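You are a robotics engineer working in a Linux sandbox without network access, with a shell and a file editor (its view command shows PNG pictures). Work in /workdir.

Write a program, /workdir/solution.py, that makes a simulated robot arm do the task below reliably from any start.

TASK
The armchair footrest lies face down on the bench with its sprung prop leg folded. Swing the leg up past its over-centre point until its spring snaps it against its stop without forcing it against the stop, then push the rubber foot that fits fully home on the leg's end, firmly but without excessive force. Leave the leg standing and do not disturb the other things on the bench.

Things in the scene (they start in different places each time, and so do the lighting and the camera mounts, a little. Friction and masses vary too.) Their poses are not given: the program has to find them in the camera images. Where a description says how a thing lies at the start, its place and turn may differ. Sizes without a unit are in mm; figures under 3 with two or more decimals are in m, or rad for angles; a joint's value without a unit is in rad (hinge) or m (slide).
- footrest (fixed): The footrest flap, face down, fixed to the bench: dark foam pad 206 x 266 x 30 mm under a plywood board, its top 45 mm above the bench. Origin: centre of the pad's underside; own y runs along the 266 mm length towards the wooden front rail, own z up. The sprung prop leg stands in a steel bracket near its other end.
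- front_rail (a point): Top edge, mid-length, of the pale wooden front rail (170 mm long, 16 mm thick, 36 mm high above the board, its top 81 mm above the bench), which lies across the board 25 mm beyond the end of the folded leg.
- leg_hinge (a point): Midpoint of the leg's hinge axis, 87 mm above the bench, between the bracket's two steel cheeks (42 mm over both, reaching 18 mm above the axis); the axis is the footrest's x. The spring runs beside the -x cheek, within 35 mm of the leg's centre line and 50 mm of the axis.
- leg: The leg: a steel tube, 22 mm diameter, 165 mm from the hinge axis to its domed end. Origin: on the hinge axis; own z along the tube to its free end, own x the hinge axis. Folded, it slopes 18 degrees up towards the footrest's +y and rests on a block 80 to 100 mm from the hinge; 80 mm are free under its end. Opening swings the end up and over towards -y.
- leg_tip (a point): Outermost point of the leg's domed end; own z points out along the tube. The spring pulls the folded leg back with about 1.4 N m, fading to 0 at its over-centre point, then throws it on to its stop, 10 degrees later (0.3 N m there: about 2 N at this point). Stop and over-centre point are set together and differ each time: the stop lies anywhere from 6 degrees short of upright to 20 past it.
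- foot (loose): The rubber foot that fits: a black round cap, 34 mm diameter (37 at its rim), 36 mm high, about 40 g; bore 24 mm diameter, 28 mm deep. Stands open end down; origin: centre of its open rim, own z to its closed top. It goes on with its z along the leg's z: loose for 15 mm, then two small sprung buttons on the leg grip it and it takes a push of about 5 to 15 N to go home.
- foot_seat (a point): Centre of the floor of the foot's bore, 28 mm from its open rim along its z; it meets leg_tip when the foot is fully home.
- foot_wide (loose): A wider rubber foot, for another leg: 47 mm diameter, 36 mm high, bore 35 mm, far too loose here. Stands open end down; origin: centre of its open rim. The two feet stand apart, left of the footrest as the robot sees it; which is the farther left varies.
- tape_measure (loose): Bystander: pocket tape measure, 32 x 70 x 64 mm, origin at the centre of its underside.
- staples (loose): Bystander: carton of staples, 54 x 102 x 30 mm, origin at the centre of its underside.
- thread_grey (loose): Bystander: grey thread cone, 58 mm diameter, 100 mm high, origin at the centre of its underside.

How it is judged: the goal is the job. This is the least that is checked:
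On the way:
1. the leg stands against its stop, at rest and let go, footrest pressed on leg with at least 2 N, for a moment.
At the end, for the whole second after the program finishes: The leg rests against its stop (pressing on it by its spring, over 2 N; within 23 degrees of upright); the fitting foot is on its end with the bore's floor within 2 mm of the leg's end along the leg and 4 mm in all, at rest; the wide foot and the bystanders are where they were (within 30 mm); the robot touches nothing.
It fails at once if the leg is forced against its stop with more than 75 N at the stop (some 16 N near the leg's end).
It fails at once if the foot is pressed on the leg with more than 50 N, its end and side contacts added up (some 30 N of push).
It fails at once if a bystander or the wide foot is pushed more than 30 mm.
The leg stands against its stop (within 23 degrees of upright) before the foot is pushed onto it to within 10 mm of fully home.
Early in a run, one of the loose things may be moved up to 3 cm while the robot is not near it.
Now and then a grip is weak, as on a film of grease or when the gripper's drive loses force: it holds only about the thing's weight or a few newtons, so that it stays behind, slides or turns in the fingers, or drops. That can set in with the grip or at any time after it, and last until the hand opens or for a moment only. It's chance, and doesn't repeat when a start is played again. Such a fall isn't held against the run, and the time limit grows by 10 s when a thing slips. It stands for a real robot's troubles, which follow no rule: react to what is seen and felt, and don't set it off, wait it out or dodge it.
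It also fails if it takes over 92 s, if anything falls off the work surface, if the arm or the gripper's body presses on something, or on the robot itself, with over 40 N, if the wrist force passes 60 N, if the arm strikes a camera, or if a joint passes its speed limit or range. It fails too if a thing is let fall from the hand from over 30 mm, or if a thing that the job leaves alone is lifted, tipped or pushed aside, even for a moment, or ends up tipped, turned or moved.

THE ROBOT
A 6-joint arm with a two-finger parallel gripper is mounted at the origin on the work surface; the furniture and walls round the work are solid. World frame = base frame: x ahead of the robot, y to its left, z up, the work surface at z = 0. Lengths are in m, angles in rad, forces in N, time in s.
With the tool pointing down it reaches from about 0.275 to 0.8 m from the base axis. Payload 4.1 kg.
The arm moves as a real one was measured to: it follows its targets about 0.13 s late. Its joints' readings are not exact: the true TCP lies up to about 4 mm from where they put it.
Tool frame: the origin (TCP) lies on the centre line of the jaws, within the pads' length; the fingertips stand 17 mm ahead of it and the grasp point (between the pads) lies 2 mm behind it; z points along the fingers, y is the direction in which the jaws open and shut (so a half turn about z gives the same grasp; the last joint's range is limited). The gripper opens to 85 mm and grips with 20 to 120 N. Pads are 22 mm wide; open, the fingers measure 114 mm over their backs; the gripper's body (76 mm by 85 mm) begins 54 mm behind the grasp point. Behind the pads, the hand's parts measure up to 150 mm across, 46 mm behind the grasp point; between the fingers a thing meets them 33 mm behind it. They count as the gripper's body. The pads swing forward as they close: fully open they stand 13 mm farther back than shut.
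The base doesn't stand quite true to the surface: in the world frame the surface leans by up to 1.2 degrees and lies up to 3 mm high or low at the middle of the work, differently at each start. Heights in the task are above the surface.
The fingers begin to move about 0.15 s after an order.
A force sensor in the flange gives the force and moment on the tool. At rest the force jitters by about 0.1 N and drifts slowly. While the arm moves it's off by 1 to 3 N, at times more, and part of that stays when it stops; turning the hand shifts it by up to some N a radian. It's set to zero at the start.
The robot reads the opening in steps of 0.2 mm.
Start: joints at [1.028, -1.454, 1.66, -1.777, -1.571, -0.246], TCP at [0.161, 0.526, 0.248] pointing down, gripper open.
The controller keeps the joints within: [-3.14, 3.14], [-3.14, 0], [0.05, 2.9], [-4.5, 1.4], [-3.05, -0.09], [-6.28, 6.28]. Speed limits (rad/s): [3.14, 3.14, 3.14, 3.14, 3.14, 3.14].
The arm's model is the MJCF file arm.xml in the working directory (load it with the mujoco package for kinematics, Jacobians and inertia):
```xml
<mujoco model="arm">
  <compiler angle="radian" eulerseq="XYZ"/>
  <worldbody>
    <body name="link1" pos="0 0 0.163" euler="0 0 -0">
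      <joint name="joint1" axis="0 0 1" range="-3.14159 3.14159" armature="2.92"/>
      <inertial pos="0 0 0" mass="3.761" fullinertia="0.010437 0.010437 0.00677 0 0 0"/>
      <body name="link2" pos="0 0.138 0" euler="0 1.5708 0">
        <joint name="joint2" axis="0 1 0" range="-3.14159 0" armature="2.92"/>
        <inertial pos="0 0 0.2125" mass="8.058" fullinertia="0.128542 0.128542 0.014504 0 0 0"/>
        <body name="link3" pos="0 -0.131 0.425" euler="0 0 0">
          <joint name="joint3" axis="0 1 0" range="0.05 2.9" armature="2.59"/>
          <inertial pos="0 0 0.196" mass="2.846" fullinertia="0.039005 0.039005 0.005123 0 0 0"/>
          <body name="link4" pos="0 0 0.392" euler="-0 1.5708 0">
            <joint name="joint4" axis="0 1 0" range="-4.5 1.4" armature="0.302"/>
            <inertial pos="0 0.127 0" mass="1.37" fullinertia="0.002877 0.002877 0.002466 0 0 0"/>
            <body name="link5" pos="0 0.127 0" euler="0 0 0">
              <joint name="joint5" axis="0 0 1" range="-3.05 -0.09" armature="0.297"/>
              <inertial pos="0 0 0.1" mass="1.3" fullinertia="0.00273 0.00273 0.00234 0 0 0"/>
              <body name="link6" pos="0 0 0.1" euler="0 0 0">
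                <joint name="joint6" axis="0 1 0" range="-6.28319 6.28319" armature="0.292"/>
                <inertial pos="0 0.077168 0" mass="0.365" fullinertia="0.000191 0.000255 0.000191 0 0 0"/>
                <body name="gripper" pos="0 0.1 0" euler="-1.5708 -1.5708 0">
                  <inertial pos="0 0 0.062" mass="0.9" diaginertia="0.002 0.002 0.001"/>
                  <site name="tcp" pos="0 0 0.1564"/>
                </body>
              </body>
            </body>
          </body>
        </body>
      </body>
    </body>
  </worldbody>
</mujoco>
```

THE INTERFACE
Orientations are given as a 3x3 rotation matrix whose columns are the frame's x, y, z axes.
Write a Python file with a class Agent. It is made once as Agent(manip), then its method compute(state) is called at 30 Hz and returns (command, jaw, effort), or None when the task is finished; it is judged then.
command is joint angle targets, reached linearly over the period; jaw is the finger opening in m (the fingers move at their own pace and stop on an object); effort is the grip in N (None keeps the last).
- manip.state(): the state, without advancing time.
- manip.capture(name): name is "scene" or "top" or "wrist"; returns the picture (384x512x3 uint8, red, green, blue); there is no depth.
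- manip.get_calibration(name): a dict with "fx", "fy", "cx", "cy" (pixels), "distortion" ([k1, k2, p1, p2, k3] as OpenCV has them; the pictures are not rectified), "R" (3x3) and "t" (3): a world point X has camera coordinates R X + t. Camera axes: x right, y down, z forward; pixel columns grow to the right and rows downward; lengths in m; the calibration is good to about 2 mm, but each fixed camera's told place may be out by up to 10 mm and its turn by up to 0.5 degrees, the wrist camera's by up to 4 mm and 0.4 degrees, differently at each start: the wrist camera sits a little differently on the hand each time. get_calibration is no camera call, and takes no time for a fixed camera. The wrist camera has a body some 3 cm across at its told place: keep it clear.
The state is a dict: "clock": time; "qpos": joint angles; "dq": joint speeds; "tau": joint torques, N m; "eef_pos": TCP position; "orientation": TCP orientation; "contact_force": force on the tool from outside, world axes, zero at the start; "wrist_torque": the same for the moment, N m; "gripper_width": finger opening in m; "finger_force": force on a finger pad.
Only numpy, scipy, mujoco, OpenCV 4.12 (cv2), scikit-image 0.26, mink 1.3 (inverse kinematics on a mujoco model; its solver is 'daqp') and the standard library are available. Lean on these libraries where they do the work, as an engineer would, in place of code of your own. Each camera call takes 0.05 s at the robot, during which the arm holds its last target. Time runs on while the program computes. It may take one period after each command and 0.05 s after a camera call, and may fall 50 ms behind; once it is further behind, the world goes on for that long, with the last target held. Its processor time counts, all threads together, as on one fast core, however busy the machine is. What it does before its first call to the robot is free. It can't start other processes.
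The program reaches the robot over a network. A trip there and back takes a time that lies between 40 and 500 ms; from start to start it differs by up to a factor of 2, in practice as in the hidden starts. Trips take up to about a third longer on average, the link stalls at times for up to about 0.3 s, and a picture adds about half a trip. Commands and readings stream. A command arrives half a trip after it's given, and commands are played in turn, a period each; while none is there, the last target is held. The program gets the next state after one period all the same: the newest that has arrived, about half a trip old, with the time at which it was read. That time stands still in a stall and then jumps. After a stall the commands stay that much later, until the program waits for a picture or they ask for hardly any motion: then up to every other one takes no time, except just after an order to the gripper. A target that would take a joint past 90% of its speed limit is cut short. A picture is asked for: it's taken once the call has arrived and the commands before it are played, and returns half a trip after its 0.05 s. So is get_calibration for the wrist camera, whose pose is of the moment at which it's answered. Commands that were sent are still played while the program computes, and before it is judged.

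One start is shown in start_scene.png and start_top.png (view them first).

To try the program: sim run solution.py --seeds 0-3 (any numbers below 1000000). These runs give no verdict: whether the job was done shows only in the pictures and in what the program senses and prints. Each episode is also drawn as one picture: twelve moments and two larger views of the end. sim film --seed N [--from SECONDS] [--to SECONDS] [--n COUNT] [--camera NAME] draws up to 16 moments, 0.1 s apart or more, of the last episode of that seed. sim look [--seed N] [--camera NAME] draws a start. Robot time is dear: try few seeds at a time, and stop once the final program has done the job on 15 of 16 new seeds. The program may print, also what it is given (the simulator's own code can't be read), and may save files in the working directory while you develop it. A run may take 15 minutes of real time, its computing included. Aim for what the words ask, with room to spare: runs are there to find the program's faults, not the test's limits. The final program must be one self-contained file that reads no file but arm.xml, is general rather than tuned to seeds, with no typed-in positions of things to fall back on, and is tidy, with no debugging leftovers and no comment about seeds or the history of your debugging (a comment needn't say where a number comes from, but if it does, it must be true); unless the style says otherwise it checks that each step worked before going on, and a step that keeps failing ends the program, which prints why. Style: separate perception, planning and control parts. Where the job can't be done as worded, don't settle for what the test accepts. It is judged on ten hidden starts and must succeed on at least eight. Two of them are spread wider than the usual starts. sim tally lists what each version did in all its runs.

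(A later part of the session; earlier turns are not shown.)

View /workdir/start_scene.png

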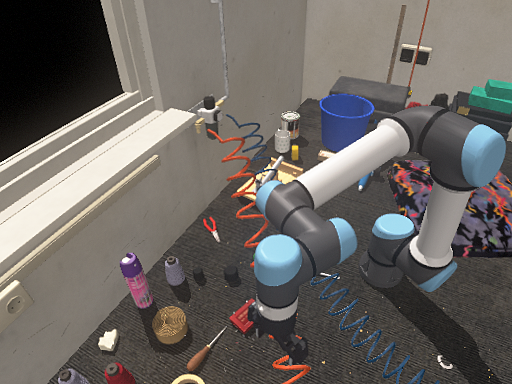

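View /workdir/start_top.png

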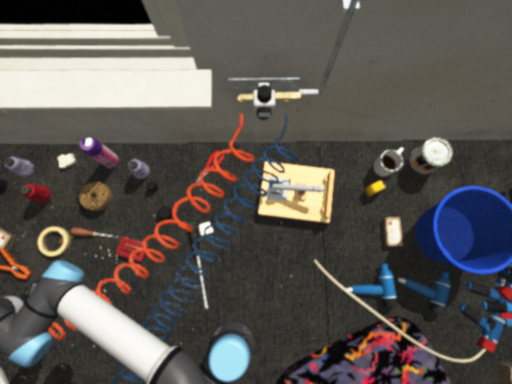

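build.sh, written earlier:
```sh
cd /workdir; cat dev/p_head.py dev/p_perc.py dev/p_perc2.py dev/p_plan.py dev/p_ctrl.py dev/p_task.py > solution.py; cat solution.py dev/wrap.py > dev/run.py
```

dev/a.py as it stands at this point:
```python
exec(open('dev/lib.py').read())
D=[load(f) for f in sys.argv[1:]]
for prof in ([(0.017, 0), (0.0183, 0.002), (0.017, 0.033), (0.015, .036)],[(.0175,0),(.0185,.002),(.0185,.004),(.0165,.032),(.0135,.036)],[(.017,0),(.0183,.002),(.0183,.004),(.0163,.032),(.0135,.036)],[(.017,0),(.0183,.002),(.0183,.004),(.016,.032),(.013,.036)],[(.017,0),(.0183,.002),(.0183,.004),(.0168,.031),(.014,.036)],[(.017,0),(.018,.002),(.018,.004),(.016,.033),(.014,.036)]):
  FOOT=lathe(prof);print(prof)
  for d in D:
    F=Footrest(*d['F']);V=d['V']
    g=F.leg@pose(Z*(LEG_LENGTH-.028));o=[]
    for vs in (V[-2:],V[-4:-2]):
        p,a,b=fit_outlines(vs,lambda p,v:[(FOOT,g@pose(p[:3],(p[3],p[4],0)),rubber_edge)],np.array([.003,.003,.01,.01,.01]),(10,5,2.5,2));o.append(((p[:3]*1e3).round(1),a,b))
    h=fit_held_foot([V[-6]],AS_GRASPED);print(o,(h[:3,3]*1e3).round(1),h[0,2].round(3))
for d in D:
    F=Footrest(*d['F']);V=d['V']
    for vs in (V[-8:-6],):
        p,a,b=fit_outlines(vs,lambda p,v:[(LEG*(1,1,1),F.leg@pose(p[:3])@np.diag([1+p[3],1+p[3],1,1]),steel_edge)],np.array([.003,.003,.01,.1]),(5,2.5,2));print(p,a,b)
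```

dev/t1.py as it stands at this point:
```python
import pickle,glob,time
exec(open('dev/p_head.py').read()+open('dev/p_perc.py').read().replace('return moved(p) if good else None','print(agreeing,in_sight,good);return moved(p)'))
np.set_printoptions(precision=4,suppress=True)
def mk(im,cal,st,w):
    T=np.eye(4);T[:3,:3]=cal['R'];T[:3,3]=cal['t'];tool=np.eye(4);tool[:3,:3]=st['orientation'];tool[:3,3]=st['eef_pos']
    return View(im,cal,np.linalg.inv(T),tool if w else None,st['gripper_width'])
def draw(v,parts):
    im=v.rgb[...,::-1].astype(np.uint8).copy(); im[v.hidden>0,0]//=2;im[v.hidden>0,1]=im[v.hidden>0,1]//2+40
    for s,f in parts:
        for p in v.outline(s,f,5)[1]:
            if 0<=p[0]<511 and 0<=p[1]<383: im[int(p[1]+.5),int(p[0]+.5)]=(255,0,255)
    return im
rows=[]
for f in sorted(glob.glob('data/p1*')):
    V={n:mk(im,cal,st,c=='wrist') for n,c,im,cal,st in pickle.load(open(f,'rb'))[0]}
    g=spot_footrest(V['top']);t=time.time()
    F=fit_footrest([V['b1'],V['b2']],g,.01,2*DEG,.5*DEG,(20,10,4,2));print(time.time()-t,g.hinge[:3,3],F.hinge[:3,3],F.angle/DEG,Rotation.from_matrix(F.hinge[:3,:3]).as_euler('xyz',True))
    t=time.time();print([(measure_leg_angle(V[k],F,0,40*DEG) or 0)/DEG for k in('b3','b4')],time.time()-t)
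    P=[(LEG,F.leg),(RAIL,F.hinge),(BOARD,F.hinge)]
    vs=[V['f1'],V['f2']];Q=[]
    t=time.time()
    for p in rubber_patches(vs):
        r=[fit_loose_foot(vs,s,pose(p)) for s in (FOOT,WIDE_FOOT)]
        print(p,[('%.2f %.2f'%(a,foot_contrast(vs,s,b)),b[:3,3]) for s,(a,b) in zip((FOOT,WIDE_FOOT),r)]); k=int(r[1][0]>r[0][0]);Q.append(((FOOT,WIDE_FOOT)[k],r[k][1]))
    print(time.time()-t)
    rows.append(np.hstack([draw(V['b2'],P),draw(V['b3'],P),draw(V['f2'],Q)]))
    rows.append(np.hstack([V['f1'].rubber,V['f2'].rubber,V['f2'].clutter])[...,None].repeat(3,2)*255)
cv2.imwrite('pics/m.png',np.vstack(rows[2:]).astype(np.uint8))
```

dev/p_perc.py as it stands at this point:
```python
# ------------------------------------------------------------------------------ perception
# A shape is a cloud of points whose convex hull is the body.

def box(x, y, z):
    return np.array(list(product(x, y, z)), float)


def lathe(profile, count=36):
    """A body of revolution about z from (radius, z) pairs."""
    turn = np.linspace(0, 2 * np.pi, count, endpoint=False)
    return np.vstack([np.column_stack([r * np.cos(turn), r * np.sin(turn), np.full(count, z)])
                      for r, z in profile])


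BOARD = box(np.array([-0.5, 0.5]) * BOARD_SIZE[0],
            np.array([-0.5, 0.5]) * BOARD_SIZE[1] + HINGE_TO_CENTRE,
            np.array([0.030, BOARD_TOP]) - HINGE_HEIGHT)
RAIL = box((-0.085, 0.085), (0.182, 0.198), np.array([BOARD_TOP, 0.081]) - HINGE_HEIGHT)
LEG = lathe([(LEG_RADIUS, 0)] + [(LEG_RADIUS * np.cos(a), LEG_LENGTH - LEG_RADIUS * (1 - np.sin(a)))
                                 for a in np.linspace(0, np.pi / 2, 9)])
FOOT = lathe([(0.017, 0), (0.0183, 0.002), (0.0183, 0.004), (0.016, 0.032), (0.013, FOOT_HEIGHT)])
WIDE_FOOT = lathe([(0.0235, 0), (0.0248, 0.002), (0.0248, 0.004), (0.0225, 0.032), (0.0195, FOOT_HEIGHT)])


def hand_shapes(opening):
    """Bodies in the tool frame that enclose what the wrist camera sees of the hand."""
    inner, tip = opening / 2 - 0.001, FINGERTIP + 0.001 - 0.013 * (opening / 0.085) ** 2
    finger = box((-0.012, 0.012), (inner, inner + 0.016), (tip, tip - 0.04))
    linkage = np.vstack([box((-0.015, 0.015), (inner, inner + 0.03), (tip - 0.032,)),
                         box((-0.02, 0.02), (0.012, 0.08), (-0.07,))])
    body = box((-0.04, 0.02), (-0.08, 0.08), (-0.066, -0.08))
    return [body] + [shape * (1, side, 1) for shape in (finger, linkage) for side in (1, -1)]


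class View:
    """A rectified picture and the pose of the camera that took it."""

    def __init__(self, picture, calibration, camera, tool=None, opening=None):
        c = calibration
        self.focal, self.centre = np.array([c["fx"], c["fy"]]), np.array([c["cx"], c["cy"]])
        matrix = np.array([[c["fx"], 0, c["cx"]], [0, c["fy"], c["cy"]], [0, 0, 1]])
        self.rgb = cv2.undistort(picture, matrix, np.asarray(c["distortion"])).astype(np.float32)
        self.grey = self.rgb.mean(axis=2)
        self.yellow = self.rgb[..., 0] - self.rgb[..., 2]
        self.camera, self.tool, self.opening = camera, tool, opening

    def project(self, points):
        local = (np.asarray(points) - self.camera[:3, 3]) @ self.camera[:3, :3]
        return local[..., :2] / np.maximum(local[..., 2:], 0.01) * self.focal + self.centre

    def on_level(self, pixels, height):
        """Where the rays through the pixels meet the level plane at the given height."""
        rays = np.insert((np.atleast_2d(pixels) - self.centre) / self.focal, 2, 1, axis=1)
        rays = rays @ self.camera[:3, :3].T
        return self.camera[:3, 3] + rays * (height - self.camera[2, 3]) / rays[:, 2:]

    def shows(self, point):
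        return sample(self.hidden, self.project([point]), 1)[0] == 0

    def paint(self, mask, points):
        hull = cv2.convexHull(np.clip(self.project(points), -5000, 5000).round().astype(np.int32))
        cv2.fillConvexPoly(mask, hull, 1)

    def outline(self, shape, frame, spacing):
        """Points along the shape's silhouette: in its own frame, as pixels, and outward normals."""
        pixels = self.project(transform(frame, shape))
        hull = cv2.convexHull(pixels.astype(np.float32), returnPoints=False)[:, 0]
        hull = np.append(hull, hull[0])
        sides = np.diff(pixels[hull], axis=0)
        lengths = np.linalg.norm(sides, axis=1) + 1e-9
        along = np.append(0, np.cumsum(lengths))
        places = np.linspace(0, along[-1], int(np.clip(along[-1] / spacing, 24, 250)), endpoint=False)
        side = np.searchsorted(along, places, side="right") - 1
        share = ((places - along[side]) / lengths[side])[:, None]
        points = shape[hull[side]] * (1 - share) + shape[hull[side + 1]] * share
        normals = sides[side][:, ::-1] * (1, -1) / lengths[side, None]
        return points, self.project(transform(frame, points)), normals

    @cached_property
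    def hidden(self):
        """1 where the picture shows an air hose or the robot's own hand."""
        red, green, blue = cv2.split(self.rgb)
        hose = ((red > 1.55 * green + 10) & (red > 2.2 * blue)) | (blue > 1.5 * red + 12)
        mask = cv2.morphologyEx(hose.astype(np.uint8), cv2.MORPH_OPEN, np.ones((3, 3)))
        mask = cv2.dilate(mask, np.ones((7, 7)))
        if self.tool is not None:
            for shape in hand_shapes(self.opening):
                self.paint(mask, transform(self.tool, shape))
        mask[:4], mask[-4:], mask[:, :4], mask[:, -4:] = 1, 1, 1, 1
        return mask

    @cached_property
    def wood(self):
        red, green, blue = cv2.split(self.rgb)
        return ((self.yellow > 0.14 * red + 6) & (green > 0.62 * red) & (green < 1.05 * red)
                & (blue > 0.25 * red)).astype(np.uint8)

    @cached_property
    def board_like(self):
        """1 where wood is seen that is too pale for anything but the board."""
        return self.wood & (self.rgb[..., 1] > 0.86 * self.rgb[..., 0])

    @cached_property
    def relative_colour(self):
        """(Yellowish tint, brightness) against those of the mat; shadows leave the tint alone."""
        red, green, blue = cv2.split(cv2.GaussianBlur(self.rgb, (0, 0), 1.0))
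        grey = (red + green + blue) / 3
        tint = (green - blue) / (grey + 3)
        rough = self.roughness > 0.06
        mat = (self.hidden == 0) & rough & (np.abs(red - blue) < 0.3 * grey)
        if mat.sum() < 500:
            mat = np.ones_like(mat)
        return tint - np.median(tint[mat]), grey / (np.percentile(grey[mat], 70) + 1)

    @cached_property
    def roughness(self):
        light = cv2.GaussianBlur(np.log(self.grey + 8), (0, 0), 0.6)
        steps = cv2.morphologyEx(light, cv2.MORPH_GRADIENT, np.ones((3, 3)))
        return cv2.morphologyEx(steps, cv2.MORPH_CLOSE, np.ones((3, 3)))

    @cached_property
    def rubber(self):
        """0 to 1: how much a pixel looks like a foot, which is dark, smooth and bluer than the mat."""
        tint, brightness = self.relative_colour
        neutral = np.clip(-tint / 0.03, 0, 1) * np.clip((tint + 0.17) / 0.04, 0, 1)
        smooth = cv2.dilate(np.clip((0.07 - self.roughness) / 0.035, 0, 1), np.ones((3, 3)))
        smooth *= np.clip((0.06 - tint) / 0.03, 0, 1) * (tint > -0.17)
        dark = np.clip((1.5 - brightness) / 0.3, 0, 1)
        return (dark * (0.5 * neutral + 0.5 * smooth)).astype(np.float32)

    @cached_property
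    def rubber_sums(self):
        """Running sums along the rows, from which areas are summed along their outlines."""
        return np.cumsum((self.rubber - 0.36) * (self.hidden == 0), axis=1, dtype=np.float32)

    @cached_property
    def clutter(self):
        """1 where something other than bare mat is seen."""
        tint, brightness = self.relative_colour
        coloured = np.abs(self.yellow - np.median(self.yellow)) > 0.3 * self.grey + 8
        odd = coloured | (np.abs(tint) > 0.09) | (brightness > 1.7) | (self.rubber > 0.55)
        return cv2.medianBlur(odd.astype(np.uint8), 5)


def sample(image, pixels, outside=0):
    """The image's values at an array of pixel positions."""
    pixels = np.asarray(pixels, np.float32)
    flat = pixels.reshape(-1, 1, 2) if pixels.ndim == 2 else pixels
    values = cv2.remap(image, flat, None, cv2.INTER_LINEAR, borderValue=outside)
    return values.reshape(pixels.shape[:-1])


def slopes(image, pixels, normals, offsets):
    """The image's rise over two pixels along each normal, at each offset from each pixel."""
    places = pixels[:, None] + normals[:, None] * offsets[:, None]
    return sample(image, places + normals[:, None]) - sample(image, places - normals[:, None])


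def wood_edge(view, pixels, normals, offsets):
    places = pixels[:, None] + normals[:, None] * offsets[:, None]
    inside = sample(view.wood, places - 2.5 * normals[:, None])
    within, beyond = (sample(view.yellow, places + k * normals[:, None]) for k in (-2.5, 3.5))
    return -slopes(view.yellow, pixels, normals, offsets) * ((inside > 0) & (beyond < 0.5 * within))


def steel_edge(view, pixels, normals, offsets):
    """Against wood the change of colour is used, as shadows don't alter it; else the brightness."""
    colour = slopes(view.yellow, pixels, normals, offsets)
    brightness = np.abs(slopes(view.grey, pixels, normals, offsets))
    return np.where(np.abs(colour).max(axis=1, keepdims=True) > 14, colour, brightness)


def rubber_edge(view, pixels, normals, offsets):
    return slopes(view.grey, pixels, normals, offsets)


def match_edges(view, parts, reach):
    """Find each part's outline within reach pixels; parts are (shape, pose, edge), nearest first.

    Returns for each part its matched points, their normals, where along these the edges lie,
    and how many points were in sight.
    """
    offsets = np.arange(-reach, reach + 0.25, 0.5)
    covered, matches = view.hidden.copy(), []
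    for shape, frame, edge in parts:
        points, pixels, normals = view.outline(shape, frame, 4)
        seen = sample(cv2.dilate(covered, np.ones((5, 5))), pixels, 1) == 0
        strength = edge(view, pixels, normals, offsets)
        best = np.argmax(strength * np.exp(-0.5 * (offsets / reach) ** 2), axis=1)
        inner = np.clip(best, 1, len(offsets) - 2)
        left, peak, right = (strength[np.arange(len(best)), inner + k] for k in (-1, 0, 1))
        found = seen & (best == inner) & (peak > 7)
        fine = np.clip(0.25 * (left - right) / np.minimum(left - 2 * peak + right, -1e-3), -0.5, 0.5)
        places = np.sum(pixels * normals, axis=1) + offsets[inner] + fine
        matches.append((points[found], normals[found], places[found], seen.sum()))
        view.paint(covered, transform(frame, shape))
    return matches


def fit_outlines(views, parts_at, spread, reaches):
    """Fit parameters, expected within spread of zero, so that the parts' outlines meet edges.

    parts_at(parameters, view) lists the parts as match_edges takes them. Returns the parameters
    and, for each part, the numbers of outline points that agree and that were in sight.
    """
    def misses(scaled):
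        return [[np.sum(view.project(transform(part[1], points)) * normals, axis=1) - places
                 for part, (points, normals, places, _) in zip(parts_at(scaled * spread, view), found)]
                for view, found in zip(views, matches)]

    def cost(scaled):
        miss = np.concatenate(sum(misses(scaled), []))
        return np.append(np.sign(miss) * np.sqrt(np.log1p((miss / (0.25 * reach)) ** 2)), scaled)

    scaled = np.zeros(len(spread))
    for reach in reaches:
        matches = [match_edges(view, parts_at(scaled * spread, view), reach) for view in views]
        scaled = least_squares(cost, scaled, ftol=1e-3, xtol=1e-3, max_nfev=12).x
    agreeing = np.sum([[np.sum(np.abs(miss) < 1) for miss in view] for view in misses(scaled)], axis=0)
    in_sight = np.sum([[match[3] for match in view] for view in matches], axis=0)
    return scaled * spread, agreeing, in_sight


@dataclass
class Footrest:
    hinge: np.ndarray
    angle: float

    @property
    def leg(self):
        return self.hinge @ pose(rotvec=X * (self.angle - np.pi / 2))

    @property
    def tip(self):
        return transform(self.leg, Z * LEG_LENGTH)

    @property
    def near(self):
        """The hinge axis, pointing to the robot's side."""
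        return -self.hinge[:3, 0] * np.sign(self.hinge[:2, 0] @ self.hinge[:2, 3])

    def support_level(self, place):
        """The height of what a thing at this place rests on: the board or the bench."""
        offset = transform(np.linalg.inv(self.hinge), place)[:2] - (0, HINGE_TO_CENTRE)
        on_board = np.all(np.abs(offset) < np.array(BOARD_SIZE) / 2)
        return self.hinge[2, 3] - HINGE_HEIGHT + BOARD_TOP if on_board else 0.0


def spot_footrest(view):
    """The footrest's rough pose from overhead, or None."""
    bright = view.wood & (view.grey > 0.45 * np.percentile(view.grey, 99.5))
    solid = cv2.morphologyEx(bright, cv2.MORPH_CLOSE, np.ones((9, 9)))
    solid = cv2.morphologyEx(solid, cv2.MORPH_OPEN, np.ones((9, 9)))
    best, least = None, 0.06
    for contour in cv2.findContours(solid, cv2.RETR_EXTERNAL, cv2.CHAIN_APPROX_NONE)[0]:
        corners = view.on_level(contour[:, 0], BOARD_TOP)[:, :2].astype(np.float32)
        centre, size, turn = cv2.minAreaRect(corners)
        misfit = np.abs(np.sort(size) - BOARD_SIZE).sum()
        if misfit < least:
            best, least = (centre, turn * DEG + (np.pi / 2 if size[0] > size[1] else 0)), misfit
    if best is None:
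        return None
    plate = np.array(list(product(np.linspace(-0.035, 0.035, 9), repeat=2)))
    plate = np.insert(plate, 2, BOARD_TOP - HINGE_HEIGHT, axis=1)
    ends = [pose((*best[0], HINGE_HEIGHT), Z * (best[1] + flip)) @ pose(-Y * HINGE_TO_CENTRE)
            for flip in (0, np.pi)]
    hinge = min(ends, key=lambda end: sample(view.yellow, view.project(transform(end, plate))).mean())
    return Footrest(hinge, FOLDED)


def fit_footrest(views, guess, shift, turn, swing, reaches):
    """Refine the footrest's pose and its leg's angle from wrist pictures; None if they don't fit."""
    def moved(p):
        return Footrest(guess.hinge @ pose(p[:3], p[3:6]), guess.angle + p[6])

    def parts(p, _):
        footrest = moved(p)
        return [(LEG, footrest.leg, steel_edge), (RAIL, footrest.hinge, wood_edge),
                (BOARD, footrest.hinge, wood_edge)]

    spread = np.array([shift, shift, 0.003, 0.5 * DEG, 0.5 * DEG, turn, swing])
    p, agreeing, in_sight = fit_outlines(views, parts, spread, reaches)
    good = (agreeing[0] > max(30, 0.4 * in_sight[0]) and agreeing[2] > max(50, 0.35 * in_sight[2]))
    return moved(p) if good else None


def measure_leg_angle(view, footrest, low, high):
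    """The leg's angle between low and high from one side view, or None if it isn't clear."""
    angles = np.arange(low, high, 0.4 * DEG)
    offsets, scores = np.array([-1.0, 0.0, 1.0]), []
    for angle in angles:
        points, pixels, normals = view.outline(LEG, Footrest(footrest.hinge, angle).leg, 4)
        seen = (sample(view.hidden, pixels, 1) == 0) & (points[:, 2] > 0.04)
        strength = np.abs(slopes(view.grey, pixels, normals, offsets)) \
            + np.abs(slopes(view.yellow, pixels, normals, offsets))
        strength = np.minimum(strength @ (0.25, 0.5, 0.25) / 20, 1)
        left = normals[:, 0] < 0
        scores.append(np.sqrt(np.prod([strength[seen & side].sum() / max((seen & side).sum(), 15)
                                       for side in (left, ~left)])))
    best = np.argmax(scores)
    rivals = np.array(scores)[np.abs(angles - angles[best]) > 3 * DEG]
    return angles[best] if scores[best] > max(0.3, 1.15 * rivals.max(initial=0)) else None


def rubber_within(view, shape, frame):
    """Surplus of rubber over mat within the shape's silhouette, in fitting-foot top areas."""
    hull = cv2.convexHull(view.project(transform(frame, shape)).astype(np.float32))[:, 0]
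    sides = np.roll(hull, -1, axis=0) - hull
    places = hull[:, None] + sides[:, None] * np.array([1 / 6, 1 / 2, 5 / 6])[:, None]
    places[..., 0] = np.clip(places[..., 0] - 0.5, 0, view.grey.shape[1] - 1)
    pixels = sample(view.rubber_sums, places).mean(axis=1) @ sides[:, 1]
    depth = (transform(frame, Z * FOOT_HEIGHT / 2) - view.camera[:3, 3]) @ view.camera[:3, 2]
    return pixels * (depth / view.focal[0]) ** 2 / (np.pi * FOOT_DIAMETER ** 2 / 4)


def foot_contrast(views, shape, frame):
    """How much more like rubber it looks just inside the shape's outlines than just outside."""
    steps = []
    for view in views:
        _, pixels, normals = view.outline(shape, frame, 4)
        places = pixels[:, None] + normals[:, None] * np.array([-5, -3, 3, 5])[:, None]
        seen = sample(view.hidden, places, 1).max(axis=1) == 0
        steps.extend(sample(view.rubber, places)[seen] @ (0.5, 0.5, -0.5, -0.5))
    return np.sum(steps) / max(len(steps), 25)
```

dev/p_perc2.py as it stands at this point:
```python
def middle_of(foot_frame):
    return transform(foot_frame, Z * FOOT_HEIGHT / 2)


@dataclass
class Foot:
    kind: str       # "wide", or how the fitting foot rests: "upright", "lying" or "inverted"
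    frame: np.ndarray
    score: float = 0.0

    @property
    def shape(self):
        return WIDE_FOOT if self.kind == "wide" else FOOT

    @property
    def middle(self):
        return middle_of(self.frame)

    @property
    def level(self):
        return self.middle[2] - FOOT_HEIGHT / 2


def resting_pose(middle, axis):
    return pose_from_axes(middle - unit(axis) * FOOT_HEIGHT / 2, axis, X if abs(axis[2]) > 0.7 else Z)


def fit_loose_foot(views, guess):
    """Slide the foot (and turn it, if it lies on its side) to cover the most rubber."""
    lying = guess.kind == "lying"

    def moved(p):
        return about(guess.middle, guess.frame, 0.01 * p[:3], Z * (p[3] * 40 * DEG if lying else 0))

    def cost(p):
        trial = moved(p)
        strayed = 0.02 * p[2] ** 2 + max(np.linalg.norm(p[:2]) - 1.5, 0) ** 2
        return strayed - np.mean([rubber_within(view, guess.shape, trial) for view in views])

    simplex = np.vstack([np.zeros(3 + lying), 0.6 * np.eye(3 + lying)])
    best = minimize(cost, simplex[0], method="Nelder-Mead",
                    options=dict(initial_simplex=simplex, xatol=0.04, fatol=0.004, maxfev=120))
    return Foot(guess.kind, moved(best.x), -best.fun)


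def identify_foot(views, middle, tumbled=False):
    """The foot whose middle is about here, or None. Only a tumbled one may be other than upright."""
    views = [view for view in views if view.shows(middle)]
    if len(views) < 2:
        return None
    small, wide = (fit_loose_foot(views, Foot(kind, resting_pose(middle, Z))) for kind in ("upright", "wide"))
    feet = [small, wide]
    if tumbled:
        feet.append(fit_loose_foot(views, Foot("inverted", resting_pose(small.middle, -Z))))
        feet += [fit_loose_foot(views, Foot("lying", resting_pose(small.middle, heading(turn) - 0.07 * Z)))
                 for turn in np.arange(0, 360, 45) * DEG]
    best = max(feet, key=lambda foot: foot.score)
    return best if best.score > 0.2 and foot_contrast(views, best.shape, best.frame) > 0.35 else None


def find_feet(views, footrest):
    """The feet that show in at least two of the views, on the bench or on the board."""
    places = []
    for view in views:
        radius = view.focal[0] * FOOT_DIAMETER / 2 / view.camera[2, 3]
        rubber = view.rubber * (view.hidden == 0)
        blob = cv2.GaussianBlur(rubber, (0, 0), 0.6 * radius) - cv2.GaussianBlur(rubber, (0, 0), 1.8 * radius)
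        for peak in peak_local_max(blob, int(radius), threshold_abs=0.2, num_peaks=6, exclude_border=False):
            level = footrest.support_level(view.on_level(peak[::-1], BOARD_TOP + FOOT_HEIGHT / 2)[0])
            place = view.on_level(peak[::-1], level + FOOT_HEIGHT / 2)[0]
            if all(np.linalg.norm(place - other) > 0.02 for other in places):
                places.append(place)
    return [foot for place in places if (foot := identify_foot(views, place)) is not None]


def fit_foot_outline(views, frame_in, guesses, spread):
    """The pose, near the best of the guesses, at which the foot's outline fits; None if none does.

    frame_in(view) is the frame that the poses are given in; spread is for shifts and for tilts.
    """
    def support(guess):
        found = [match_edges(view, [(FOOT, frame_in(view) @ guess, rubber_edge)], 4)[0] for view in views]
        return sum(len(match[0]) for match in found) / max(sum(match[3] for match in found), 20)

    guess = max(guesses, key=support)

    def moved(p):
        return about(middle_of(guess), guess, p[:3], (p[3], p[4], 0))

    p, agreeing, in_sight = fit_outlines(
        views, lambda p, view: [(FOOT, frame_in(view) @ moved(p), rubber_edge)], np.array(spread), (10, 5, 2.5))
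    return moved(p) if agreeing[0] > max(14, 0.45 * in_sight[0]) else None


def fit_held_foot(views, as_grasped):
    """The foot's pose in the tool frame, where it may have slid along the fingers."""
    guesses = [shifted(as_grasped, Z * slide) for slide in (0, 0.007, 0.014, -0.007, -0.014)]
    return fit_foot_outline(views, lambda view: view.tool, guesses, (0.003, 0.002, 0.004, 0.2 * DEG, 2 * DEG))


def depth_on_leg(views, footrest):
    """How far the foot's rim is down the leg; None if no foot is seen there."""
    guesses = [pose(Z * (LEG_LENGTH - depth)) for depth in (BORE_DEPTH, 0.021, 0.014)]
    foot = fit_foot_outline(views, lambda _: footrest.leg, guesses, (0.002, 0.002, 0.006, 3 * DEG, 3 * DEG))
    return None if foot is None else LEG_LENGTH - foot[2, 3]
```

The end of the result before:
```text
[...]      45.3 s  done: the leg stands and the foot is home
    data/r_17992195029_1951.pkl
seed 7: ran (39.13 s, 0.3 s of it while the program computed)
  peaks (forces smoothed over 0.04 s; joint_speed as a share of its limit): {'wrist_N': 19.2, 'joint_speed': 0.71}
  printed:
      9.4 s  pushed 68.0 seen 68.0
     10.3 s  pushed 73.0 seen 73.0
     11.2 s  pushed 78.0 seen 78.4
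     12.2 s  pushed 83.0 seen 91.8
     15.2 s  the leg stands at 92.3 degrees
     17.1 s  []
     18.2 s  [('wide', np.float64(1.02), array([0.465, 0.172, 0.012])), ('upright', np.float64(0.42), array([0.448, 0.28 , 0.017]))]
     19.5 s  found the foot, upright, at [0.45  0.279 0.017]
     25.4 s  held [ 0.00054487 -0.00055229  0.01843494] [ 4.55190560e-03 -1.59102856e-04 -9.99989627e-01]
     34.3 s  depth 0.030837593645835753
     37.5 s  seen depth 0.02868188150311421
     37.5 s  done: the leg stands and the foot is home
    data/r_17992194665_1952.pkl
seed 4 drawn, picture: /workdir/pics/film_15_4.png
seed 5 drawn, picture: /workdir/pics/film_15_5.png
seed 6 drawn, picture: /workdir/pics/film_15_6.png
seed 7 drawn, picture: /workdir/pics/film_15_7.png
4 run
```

```bash
cd /workdir; cat > dev/a.py <<'E'
exec(open('dev/lib.py').read())
v=load('data/r_17992193599_1948.pkl')['V'][0]
b=v.wood & (v.grey > 0.45 * np.percentile(v.grey, 99.5));print(v.rgb[205,320],v.rgb[185,310],v.rgb[180,300])
g=lambda m:(m[...,None].repeat(3,2)*255).astype(np.uint8)
ims=[draw(v),g(b),g(v.wood)]
V=load('data/r_17992194222_1950.pkl')['V'][-4:]
for v in V: ims+=[draw(v,hid=True),g(v.rubber),g(v.clutter)]
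m=np.array([0.43 , 0.214, 0.016])
for k in('upright','wide'):
    f=fit_loose_foot(V[:3],Foot(k,resting_pose(m,Z)));print(f.score,f.middle,foot_contrast(V[:3],f.shape,f.frame),[v.shows(m) for v in V])
mont(ims,3,.9)
E
python3 dev/a.py
```

View /workdir/pics/m.png

```text
[59. 59. 55.] [246. 232. 168.] [253. 253. 238.]
0.21824201979679758 [0.4325 0.2126 0.0186] 0.33180098677679015 [np.True_, np.True_, np.True_, np.True_]
0.12655512635299246 [0.4366 0.2093 0.0126] 0.182854547061315 [np.True_, np.True_, np.True_, np.True_]
```

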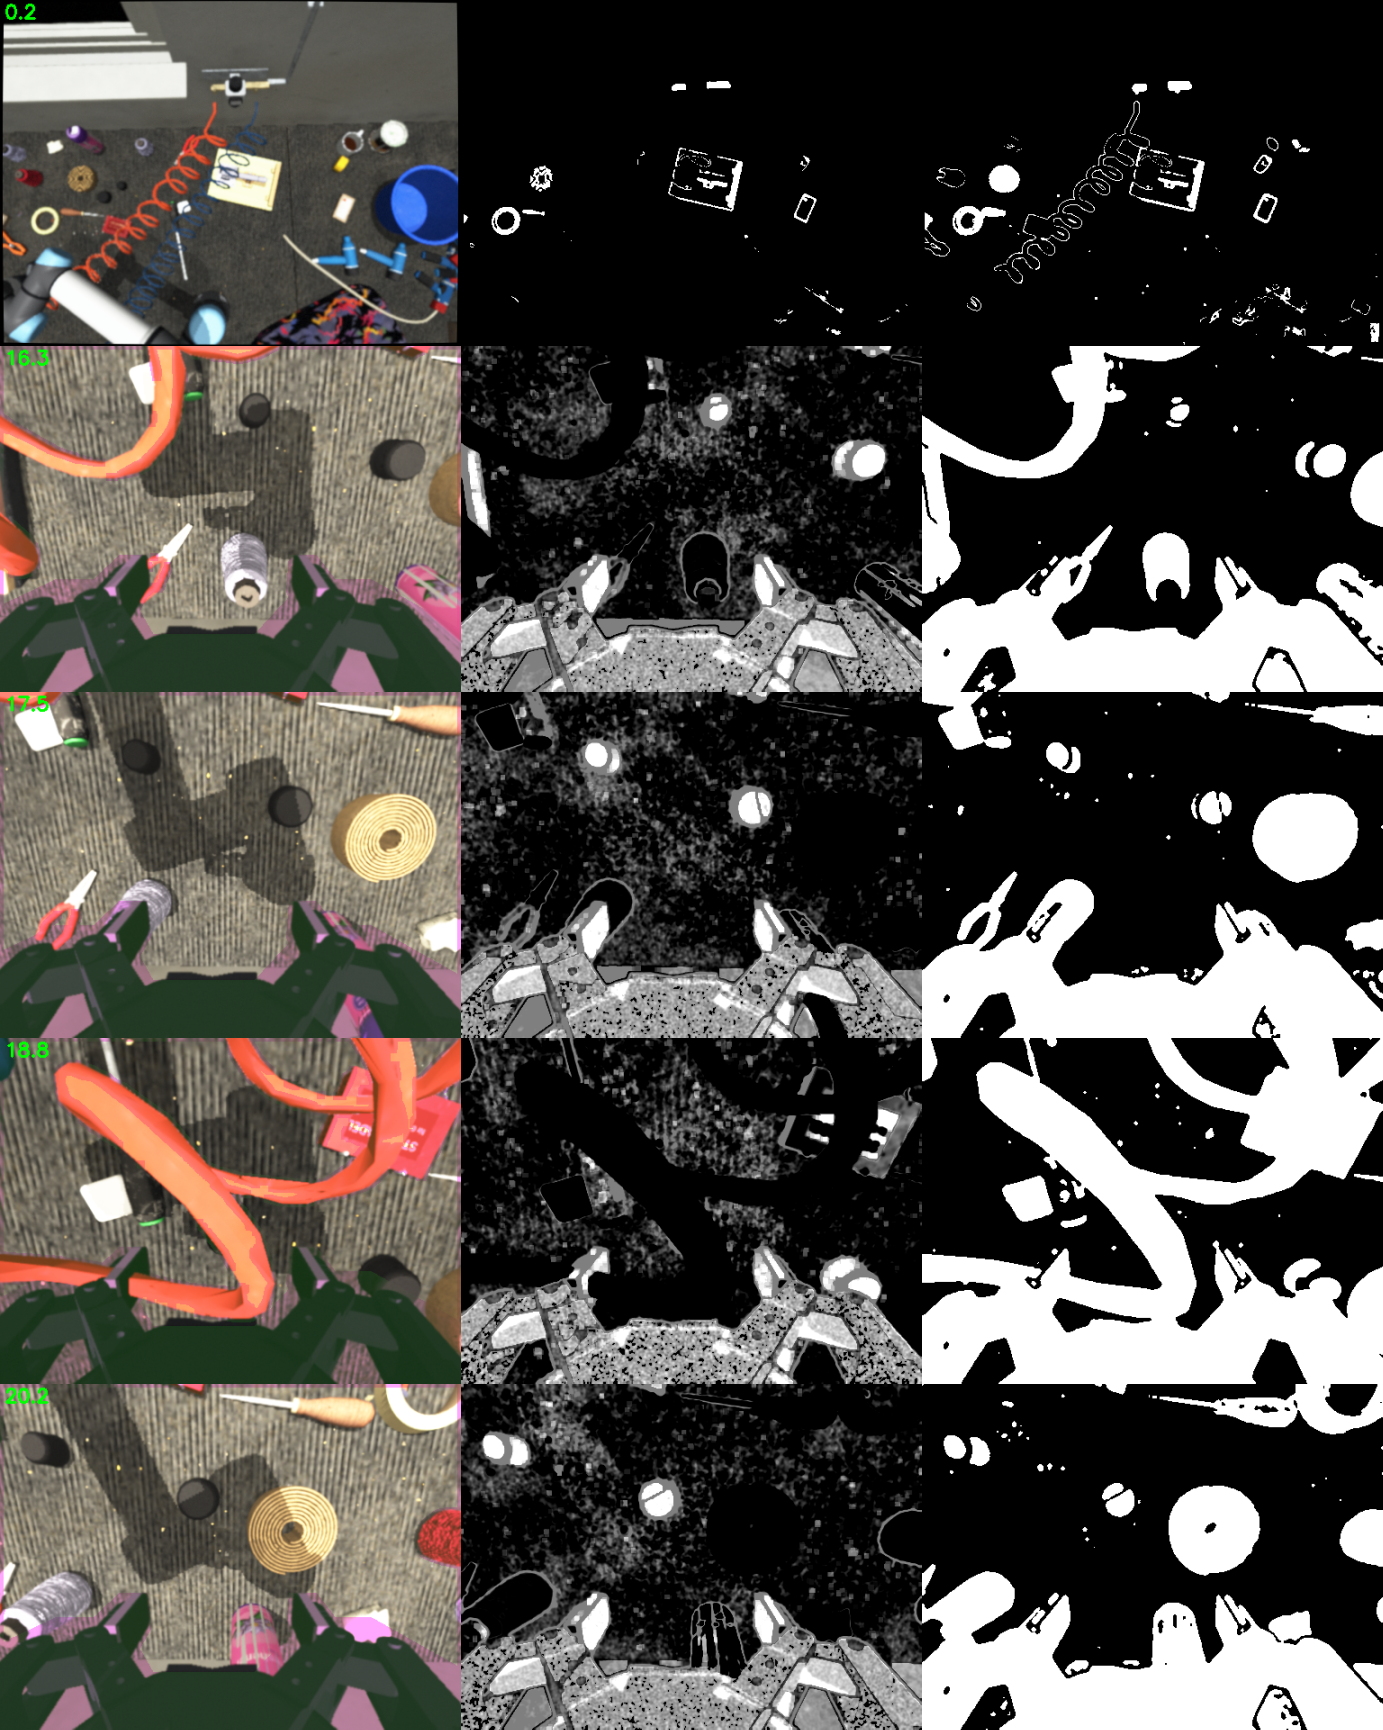

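```bash
cd /workdir; cat > dev/a.py <<'E'
exec(open('dev/lib.py').read())
v=load('data/r_17992194222_1950.pkl')['V'][-2]
print([v.rgb[y,x] for x,y in[(100,60),(150,105),(200,150),(240,200),(270,270),(440,100)]])
for f,m in(('data/r_17992195029_1951.pkl',(.453,.347,.02)),('data/r_17992194665_1952.pkl',(.45,.279,.017)),('data/r_17992189518_1817.pkl',(.582,.405,.017)),('data/r_17992189307_1818.pkl',(.4336,.27,.012))):
    d=load(f);V=[v for v in d['V'] if v.tool is not None and v.tool[1,3]>.1 and v.opening>.05];H=[v for v in d['V'] if v.tool is not None and .03<v.opening<.04]
    tr=[s for s,*_ in d['tr'] if .03<s['gripper_width']<.04 and s['eef_pos'][1]>.1];g=min(s['eef_pos'][2] for s in tr)
    h=fit_held_foot([H[-1] if len(H)==1 else H[-2]],AS_GRASPED)
    print('tcp z',g,'held',h[2,3],'-> level',g-h[2,3])
    for vs in(V[:2],V[:3],V):
        a=fit_loose_foot(vs,Foot('upright',resting_pose(np.array(m),Z)));b=fit_foot_outline(vs,lambda v:np.eye(4),[a.frame],(.003,.003,.006,.001,.001))
        print(a.frame[:3,3],None if b is None else b[:3,3])
E
python3 dev/a.py; for s in 14 15 16 17 18 19 20 21 22 23 24 25 26 27 28 29 30 31 32 33 34 35 36 37; do sim look --seed $s --camera top; done | tail -1
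```

```text
[array([255., 164., 107.], dtype=float32), array([255., 171., 116.], dtype=float32), array([255., 177., 124.], dtype=float32), array([255., 174., 121.], dtype=float32), array([255., 164., 103.], dtype=float32), array([255., 153.,  99.], dtype=float32)]
tcp z 0.028765834891157274 held 0.021154364192052463 -> level 0.007611470699104811
[0.4523 0.348  0.0003] [0.4525 0.3464 0.0049]
[0.4534 0.347  0.003 ] [0.453  0.3463 0.0076]
[0.4534 0.347  0.003 ] [0.453  0.3463 0.0076]
tcp z 0.024995738663120784 held 0.01843494325906056 -> level 0.006560795404060224
[ 0.4482  0.2799 -0.0012] [0.4497 0.2784 0.0084]
[0.4491 0.2796 0.0004] [0.4496 0.2792 0.0079]
[0.4491 0.2796 0.0004] [0.4496 0.2792 0.0079]
tcp z 0.02603198540927444 held 0.020720709652816655 -> level 0.005311275756457786
[ 0.5828  0.4081 -0.0026] [0.5795 0.4049 0.0048]
[ 0.5806  0.4063 -0.0006] [0.5795 0.4048 0.0064]
[0.5817 0.405  0.001 ] [0.579  0.4044 0.0076]
tcp z 0.019986326915642425 held 0.021510114445470754 -> level -0.0015237875298283292
[ 0.4334  0.2693 -0.0088] [0.4338 0.2694 0.0006]
[ 0.4338  0.2698 -0.0069] [0.4336 0.2695 0.0001]
[ 0.434   0.2706 -0.0056] [0.4333 0.2703 0.0002]
picture: /workdir/pics/look_41.png
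```

```bash
cd /workdir; python3 - <<'E'
exec(open('dev/ed.py').read())
sub('dev/p_perc.py',
("""        hose = ((red > 1.55 * green + 10) & (red > 2.2 * blue)) | (blue > 1.5 * red + 12)
""","""        hose = ((red > 1.55 * green + 10) & (red > 2.2 * blue) | (red > 245) & (green < 190) & (blue < 0.75 * green)
                | (blue > 1.5 * red + 12))
"""),
("""        return ((self.yellow > 0.14 * red + 6) & (green > 0.62 * red) & (green < 1.05 * red)
                & (blue > 0.25 * red)).astype(np.uint8)""","""        yellowish = (self.yellow > 0.14 * red + 6) & (green > 0.62 * red) & (green < 1.05 * red) & (blue > 0.25 * red)
        overexposed = (red > 245) & (green > 240)
        return (yellowish | overexposed).astype(np.uint8)"""),
('''    def shows(self, point):
        return sample(self.hidden, self.project([point]), 1)[0] == 0
''','''    def shows_foot(self, middle):
        """Whether most of a foot at this place would be in sight."""
        return np.mean(sample(self.hidden, self.project(FOOT + middle - Z * FOOT_HEIGHT / 2), 1) == 0) > 0.7
'''),
("""    hinge = min(ends, key=lambda end: sample(view.yellow, view.project(transform(end, plate))).mean())
""","""    hinge = min(ends, key=lambda end: sample(view.yellow, view.project(transform(end, plate))).mean())
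"""))
sub('dev/p_perc2.py',("view.shows(middle)]","view.shows_foot(middle)][-3:]"))
E
sh dev/build.sh; cat > dev/a.py <<'E'
exec(open('dev/lib.py').read())
d=load('data/r_17992193599_1948.pkl');ims=[]
import os
for i in list(range(6,18))+list(range(18,42))+[-1]:
    im=cv2.imread(f'pics/look_{i}.png')[...,::-1].copy() if i>0 else cv2.imread('start_top.png')[...,::-1].copy()
    v=View(im,d['cal']['top'],d['V'][0].camera);F=spot_footrest(v)
    print(i,F and (transform(F.hinge,Y*.075)[:2].round(3),round(np.arctan2(*(-F.hinge[1::-1,0]))/DEG)))
    ims.append(draw(v,[(BOARD,F.hinge),(LEG,F.leg)] if F else [],k=2)[280:520,440:760])
mont(ims,8,.65)
for th in(.36,.3,.25):
  View.rubber_sums=property(lambda s:np.cumsum((s.rubber-th)*(s.hidden==0),axis=1,dtype=np.float32));View.rubber_sums=cached_property(View.rubber_sums.fget);View.rubber_sums.__set_name__(View,'rubber_sums')
  for f in sorted(glob.glob('data/r_*')):
    d=load(f);V=[v for v in d['V'] if v.tool is not None and v.tool[1,3]>.15 and v.opening>.07][:3]
    if len(V)<3: continue
    o=[]
    for ft in find_feet(V,Footrest(*d['F'])):
        a,b=(fit_loose_foot([v for v in V if v.shows_foot(ft.middle)],Foot(k,resting_pose(ft.middle,Z))) for k in('upright','wide'))
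        o.append('%s %.2f %.2f z%.1f'%(ft.kind,a.score,b.score,ft.level*1e3))
    print(th,sorted(o))
E
python3 dev/a.py
```

View /workdir/pics/m.png

```text
6 (array([ 0.534, -0.252]), -14)
Traceback (most recent call last):
  File "/workdir/dev/a.py", line 8, in <module>
    ims.append(draw(v,[(BOARD,F.hinge),(LEG,F.leg)] if F else [],k=2)[280:520,440:760])
               ~~~~^^^^^^^^^^^^^^^^^^^^^^^^^^^^^^^^^^^^^^^^^^^^^^^^^^
  File "<string>", line 18, in draw
AttributeError: 'View' object has no attribute 't'
```

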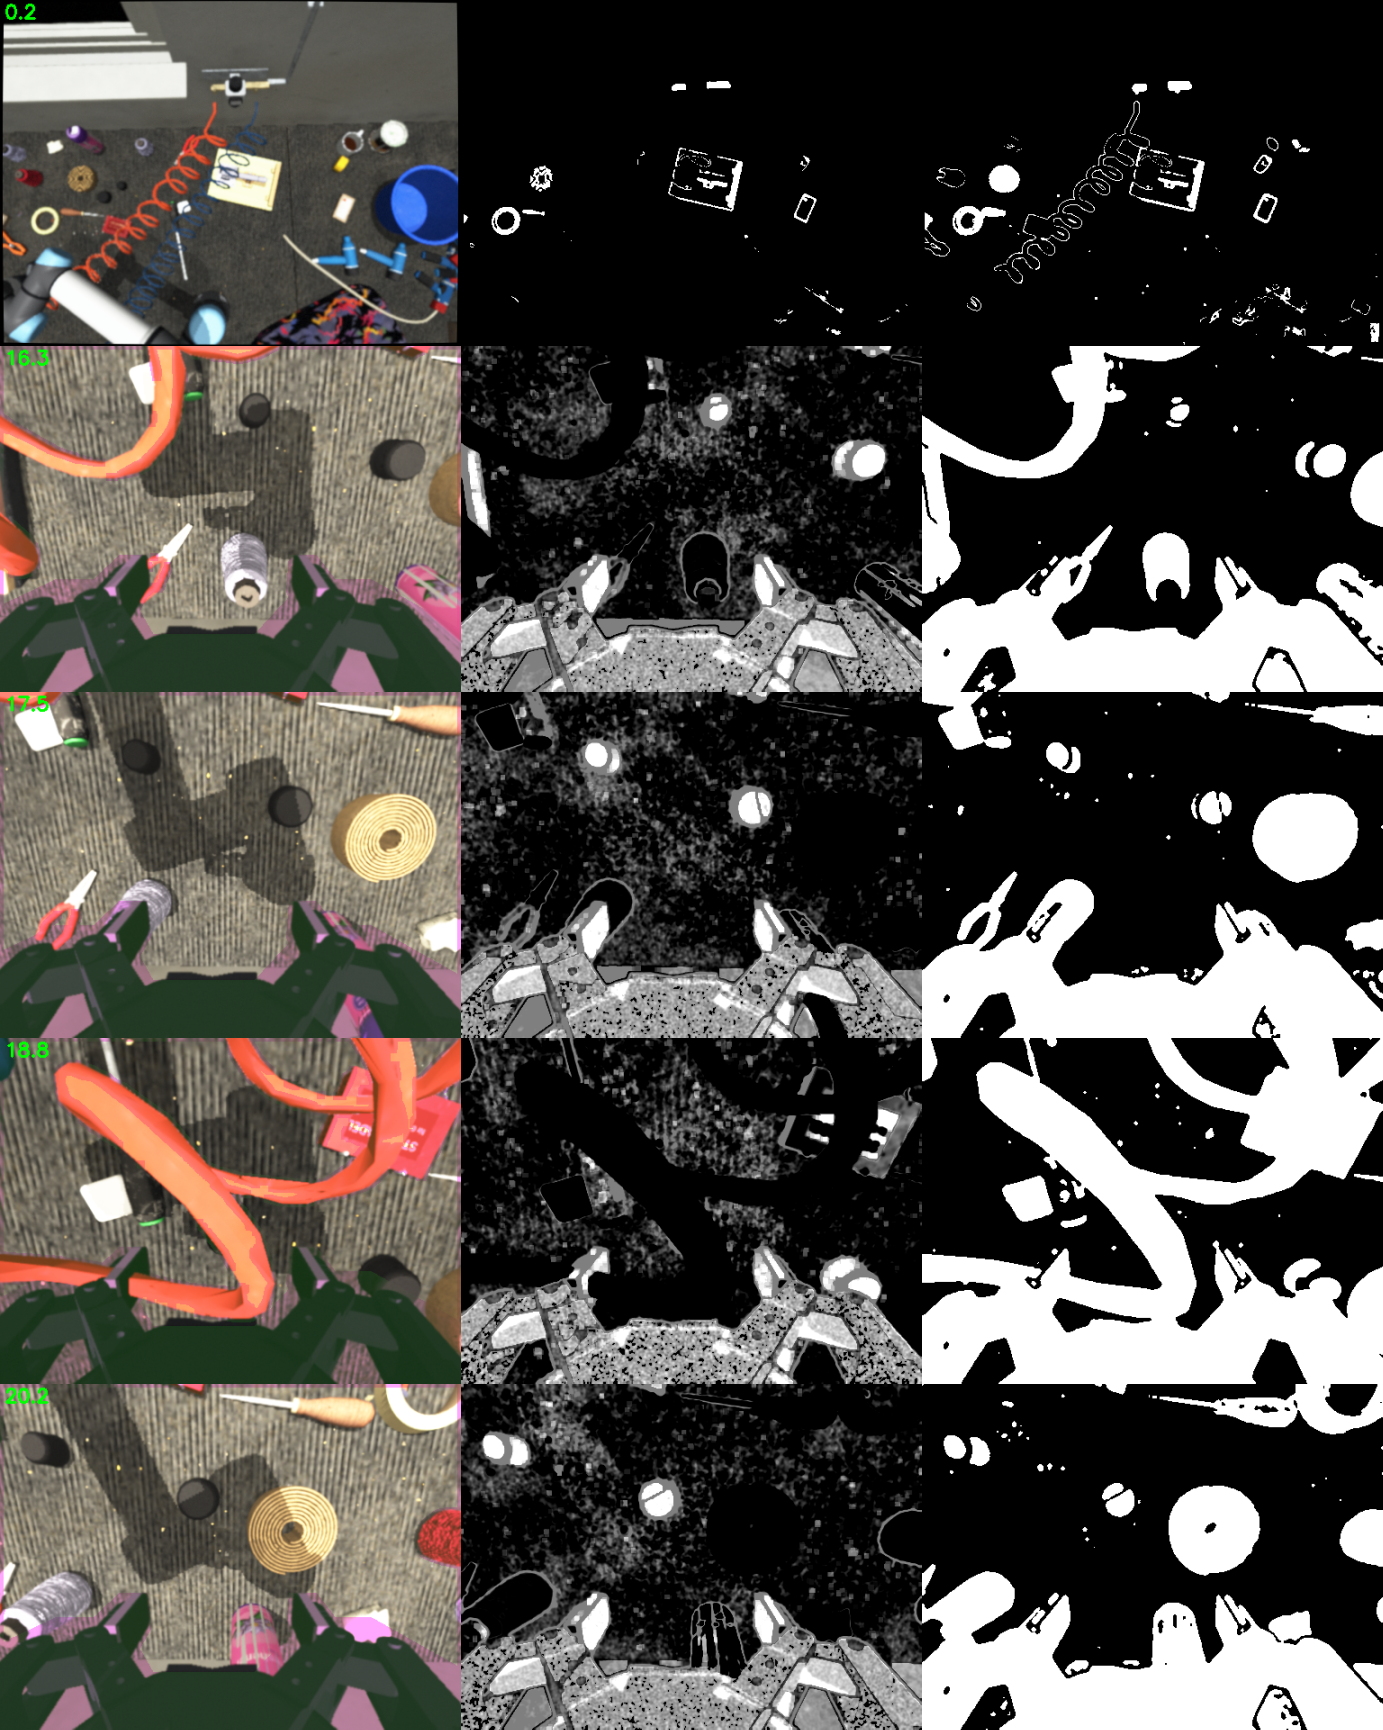

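```bash
cd /workdir; sed -i "s/'%.1f'%v.t/'%.1f'%getattr(v,'t',0)/" dev/lib.py; python3 dev/a.py
```

View /workdir/pics/m.png

```text
6 (array([ 0.534, -0.252]), -14)
7 (array([ 0.596, -0.316]), 2)
8 (array([ 0.492, -0.143]), -15)
9 (array([ 0.552, -0.223]), -8)
10 (array([ 0.496, -0.17 ]), -7)
11 (array([ 0.486, -0.148]), -11)
12 (array([ 0.429, -0.229]), 9)
13 (array([ 0.474, -0.18 ]), 7)
14 (array([ 0.557, -0.244]), -12)
15 (array([ 0.523, -0.333]), -19)
16 (array([ 0.491, -0.241]), -15)
17 (array([ 0.59 , -0.341]), -9)
18 (array([ 0.466, -0.196]), 12)
19 (array([ 0.489, -0.304]), -17)
20 (array([ 0.572, -0.301]), -7)
21 (array([ 0.569, -0.26 ]), -5)
22 (array([ 0.579, -0.332]), -16)
23 (array([ 0.533, -0.165]), -16)
24 (array([ 0.463, -0.238]), -2)
25 (array([ 0.513, -0.155]), -17)
26 (array([ 0.589, -0.238]), 3)
27 (array([ 0.471, -0.217]), -17)
28 (array([ 0.455, -0.347]), -2)
29 (array([ 0.53 , -0.318]), -8)
30 (array([ 0.558, -0.236]), 6)
31 (array([ 0.459, -0.261]), -9)
32 (array([ 0.522, -0.283]), -17)
33 (array([ 0.367, -0.237]), -10)
34 (array([ 0.472, -0.308]), 0)
35 (array([ 0.469, -0.174]), -3)
36 (array([ 0.567, -0.165]), -8)
37 (array([ 0.458, -0.252]), -10)
38 (array([ 0.518, -0.218]), 5)
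39 (array([ 0.48 , -0.356]), 13)
40 (array([ 0.595, -0.179]), -5)
41 (array([ 0.465, -0.353]), 4)
-1 (array([ 0.515, -0.232]), -9)
0.36 ['upright 0.51 0.32 z-4.5', 'wide 0.74 1.11 z-4.9']
0.36 ['upright 0.62 0.47 z-1.5', 'wide 0.89 1.28 z1.8', 'wide 0.89 1.29 z-4.5']
0.36 ['upright 0.51 0.31 z-2.7', 'wide 0.75 1.12 z-4.6']
0.36 ['upright 0.56 0.44 z-2.8', 'wide 0.77 1.00 z-7.1']
0.36 ['upright 0.57 0.39 z0.7', 'wide 0.83 1.10 z-3.3']
0.36 ['upright 0.51 0.48 z-2.2', 'wide 0.82 1.09 z2.3', 'wide 0.82 1.11 z-5.4']
0.36 ['upright 0.42 0.25 z0.6', 'wide 0.67 1.03 z-6.2']
0.36 ['upright 0.49 0.26 z3.1', 'wide 0.65 0.86 z-1.3']
0.3 ['upright 0.59 0.46 z-4.4', 'wide 0.83 1.26 z-4.8']
0.3 ['upright 0.71 0.61 z-0.2', 'wide 0.98 1.45 z-4.3', 'wide 0.99 1.44 z1.9']
0.3 ['upright 0.59 0.45 z-2.7', 'wide 0.83 1.26 z-5.0']
0.3 ['upright 0.64 0.59 z-2.8', 'wide 0.86 1.16 z-7.1']
0.3 ['upright 0.66 0.54 z0.7', 'wide 0.92 1.26 z-4.3']
0.3 ['wide 0.91 1.27 z-5.7', 'wide 0.92 1.26 z1.7']
0.3 ['upright 0.50 0.40 z0.6', 'wide 0.75 1.17 z-6.5']
0.3 ['upright 0.58 0.40 z3.1', 'wide 0.73 1.00 z-1.3']
0.25 ['upright 0.66 0.58 z-4.4', 'wide 0.90 1.38 z-4.8']
0.25 ['upright 0.78 0.73 z-1.4', 'wide 1.06 1.59 z-4.1', 'wide 1.07 1.58 z2.0']
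0.25 ['upright 0.65 0.57 z-2.9', 'wide 0.90 1.38 z-3.8']
0.25 ['upright 0.71 0.71 z-2.9', 'wide 0.94 1.30 z-7.0']
0.25 ['upright 0.74 0.67 z0.6', 'wide 0.99 1.38 z-4.7']
0.25 ['wide 0.99 1.41 z-5.3', 'wide 1.00 1.39 z0.0']
0.25 ['upright 0.57 0.52 z0.6', 'wide 0.82 1.30 z-6.5']
0.25 ['upright 0.65 0.53 z3.1', 'wide 0.80 1.11 z-1.7']
```

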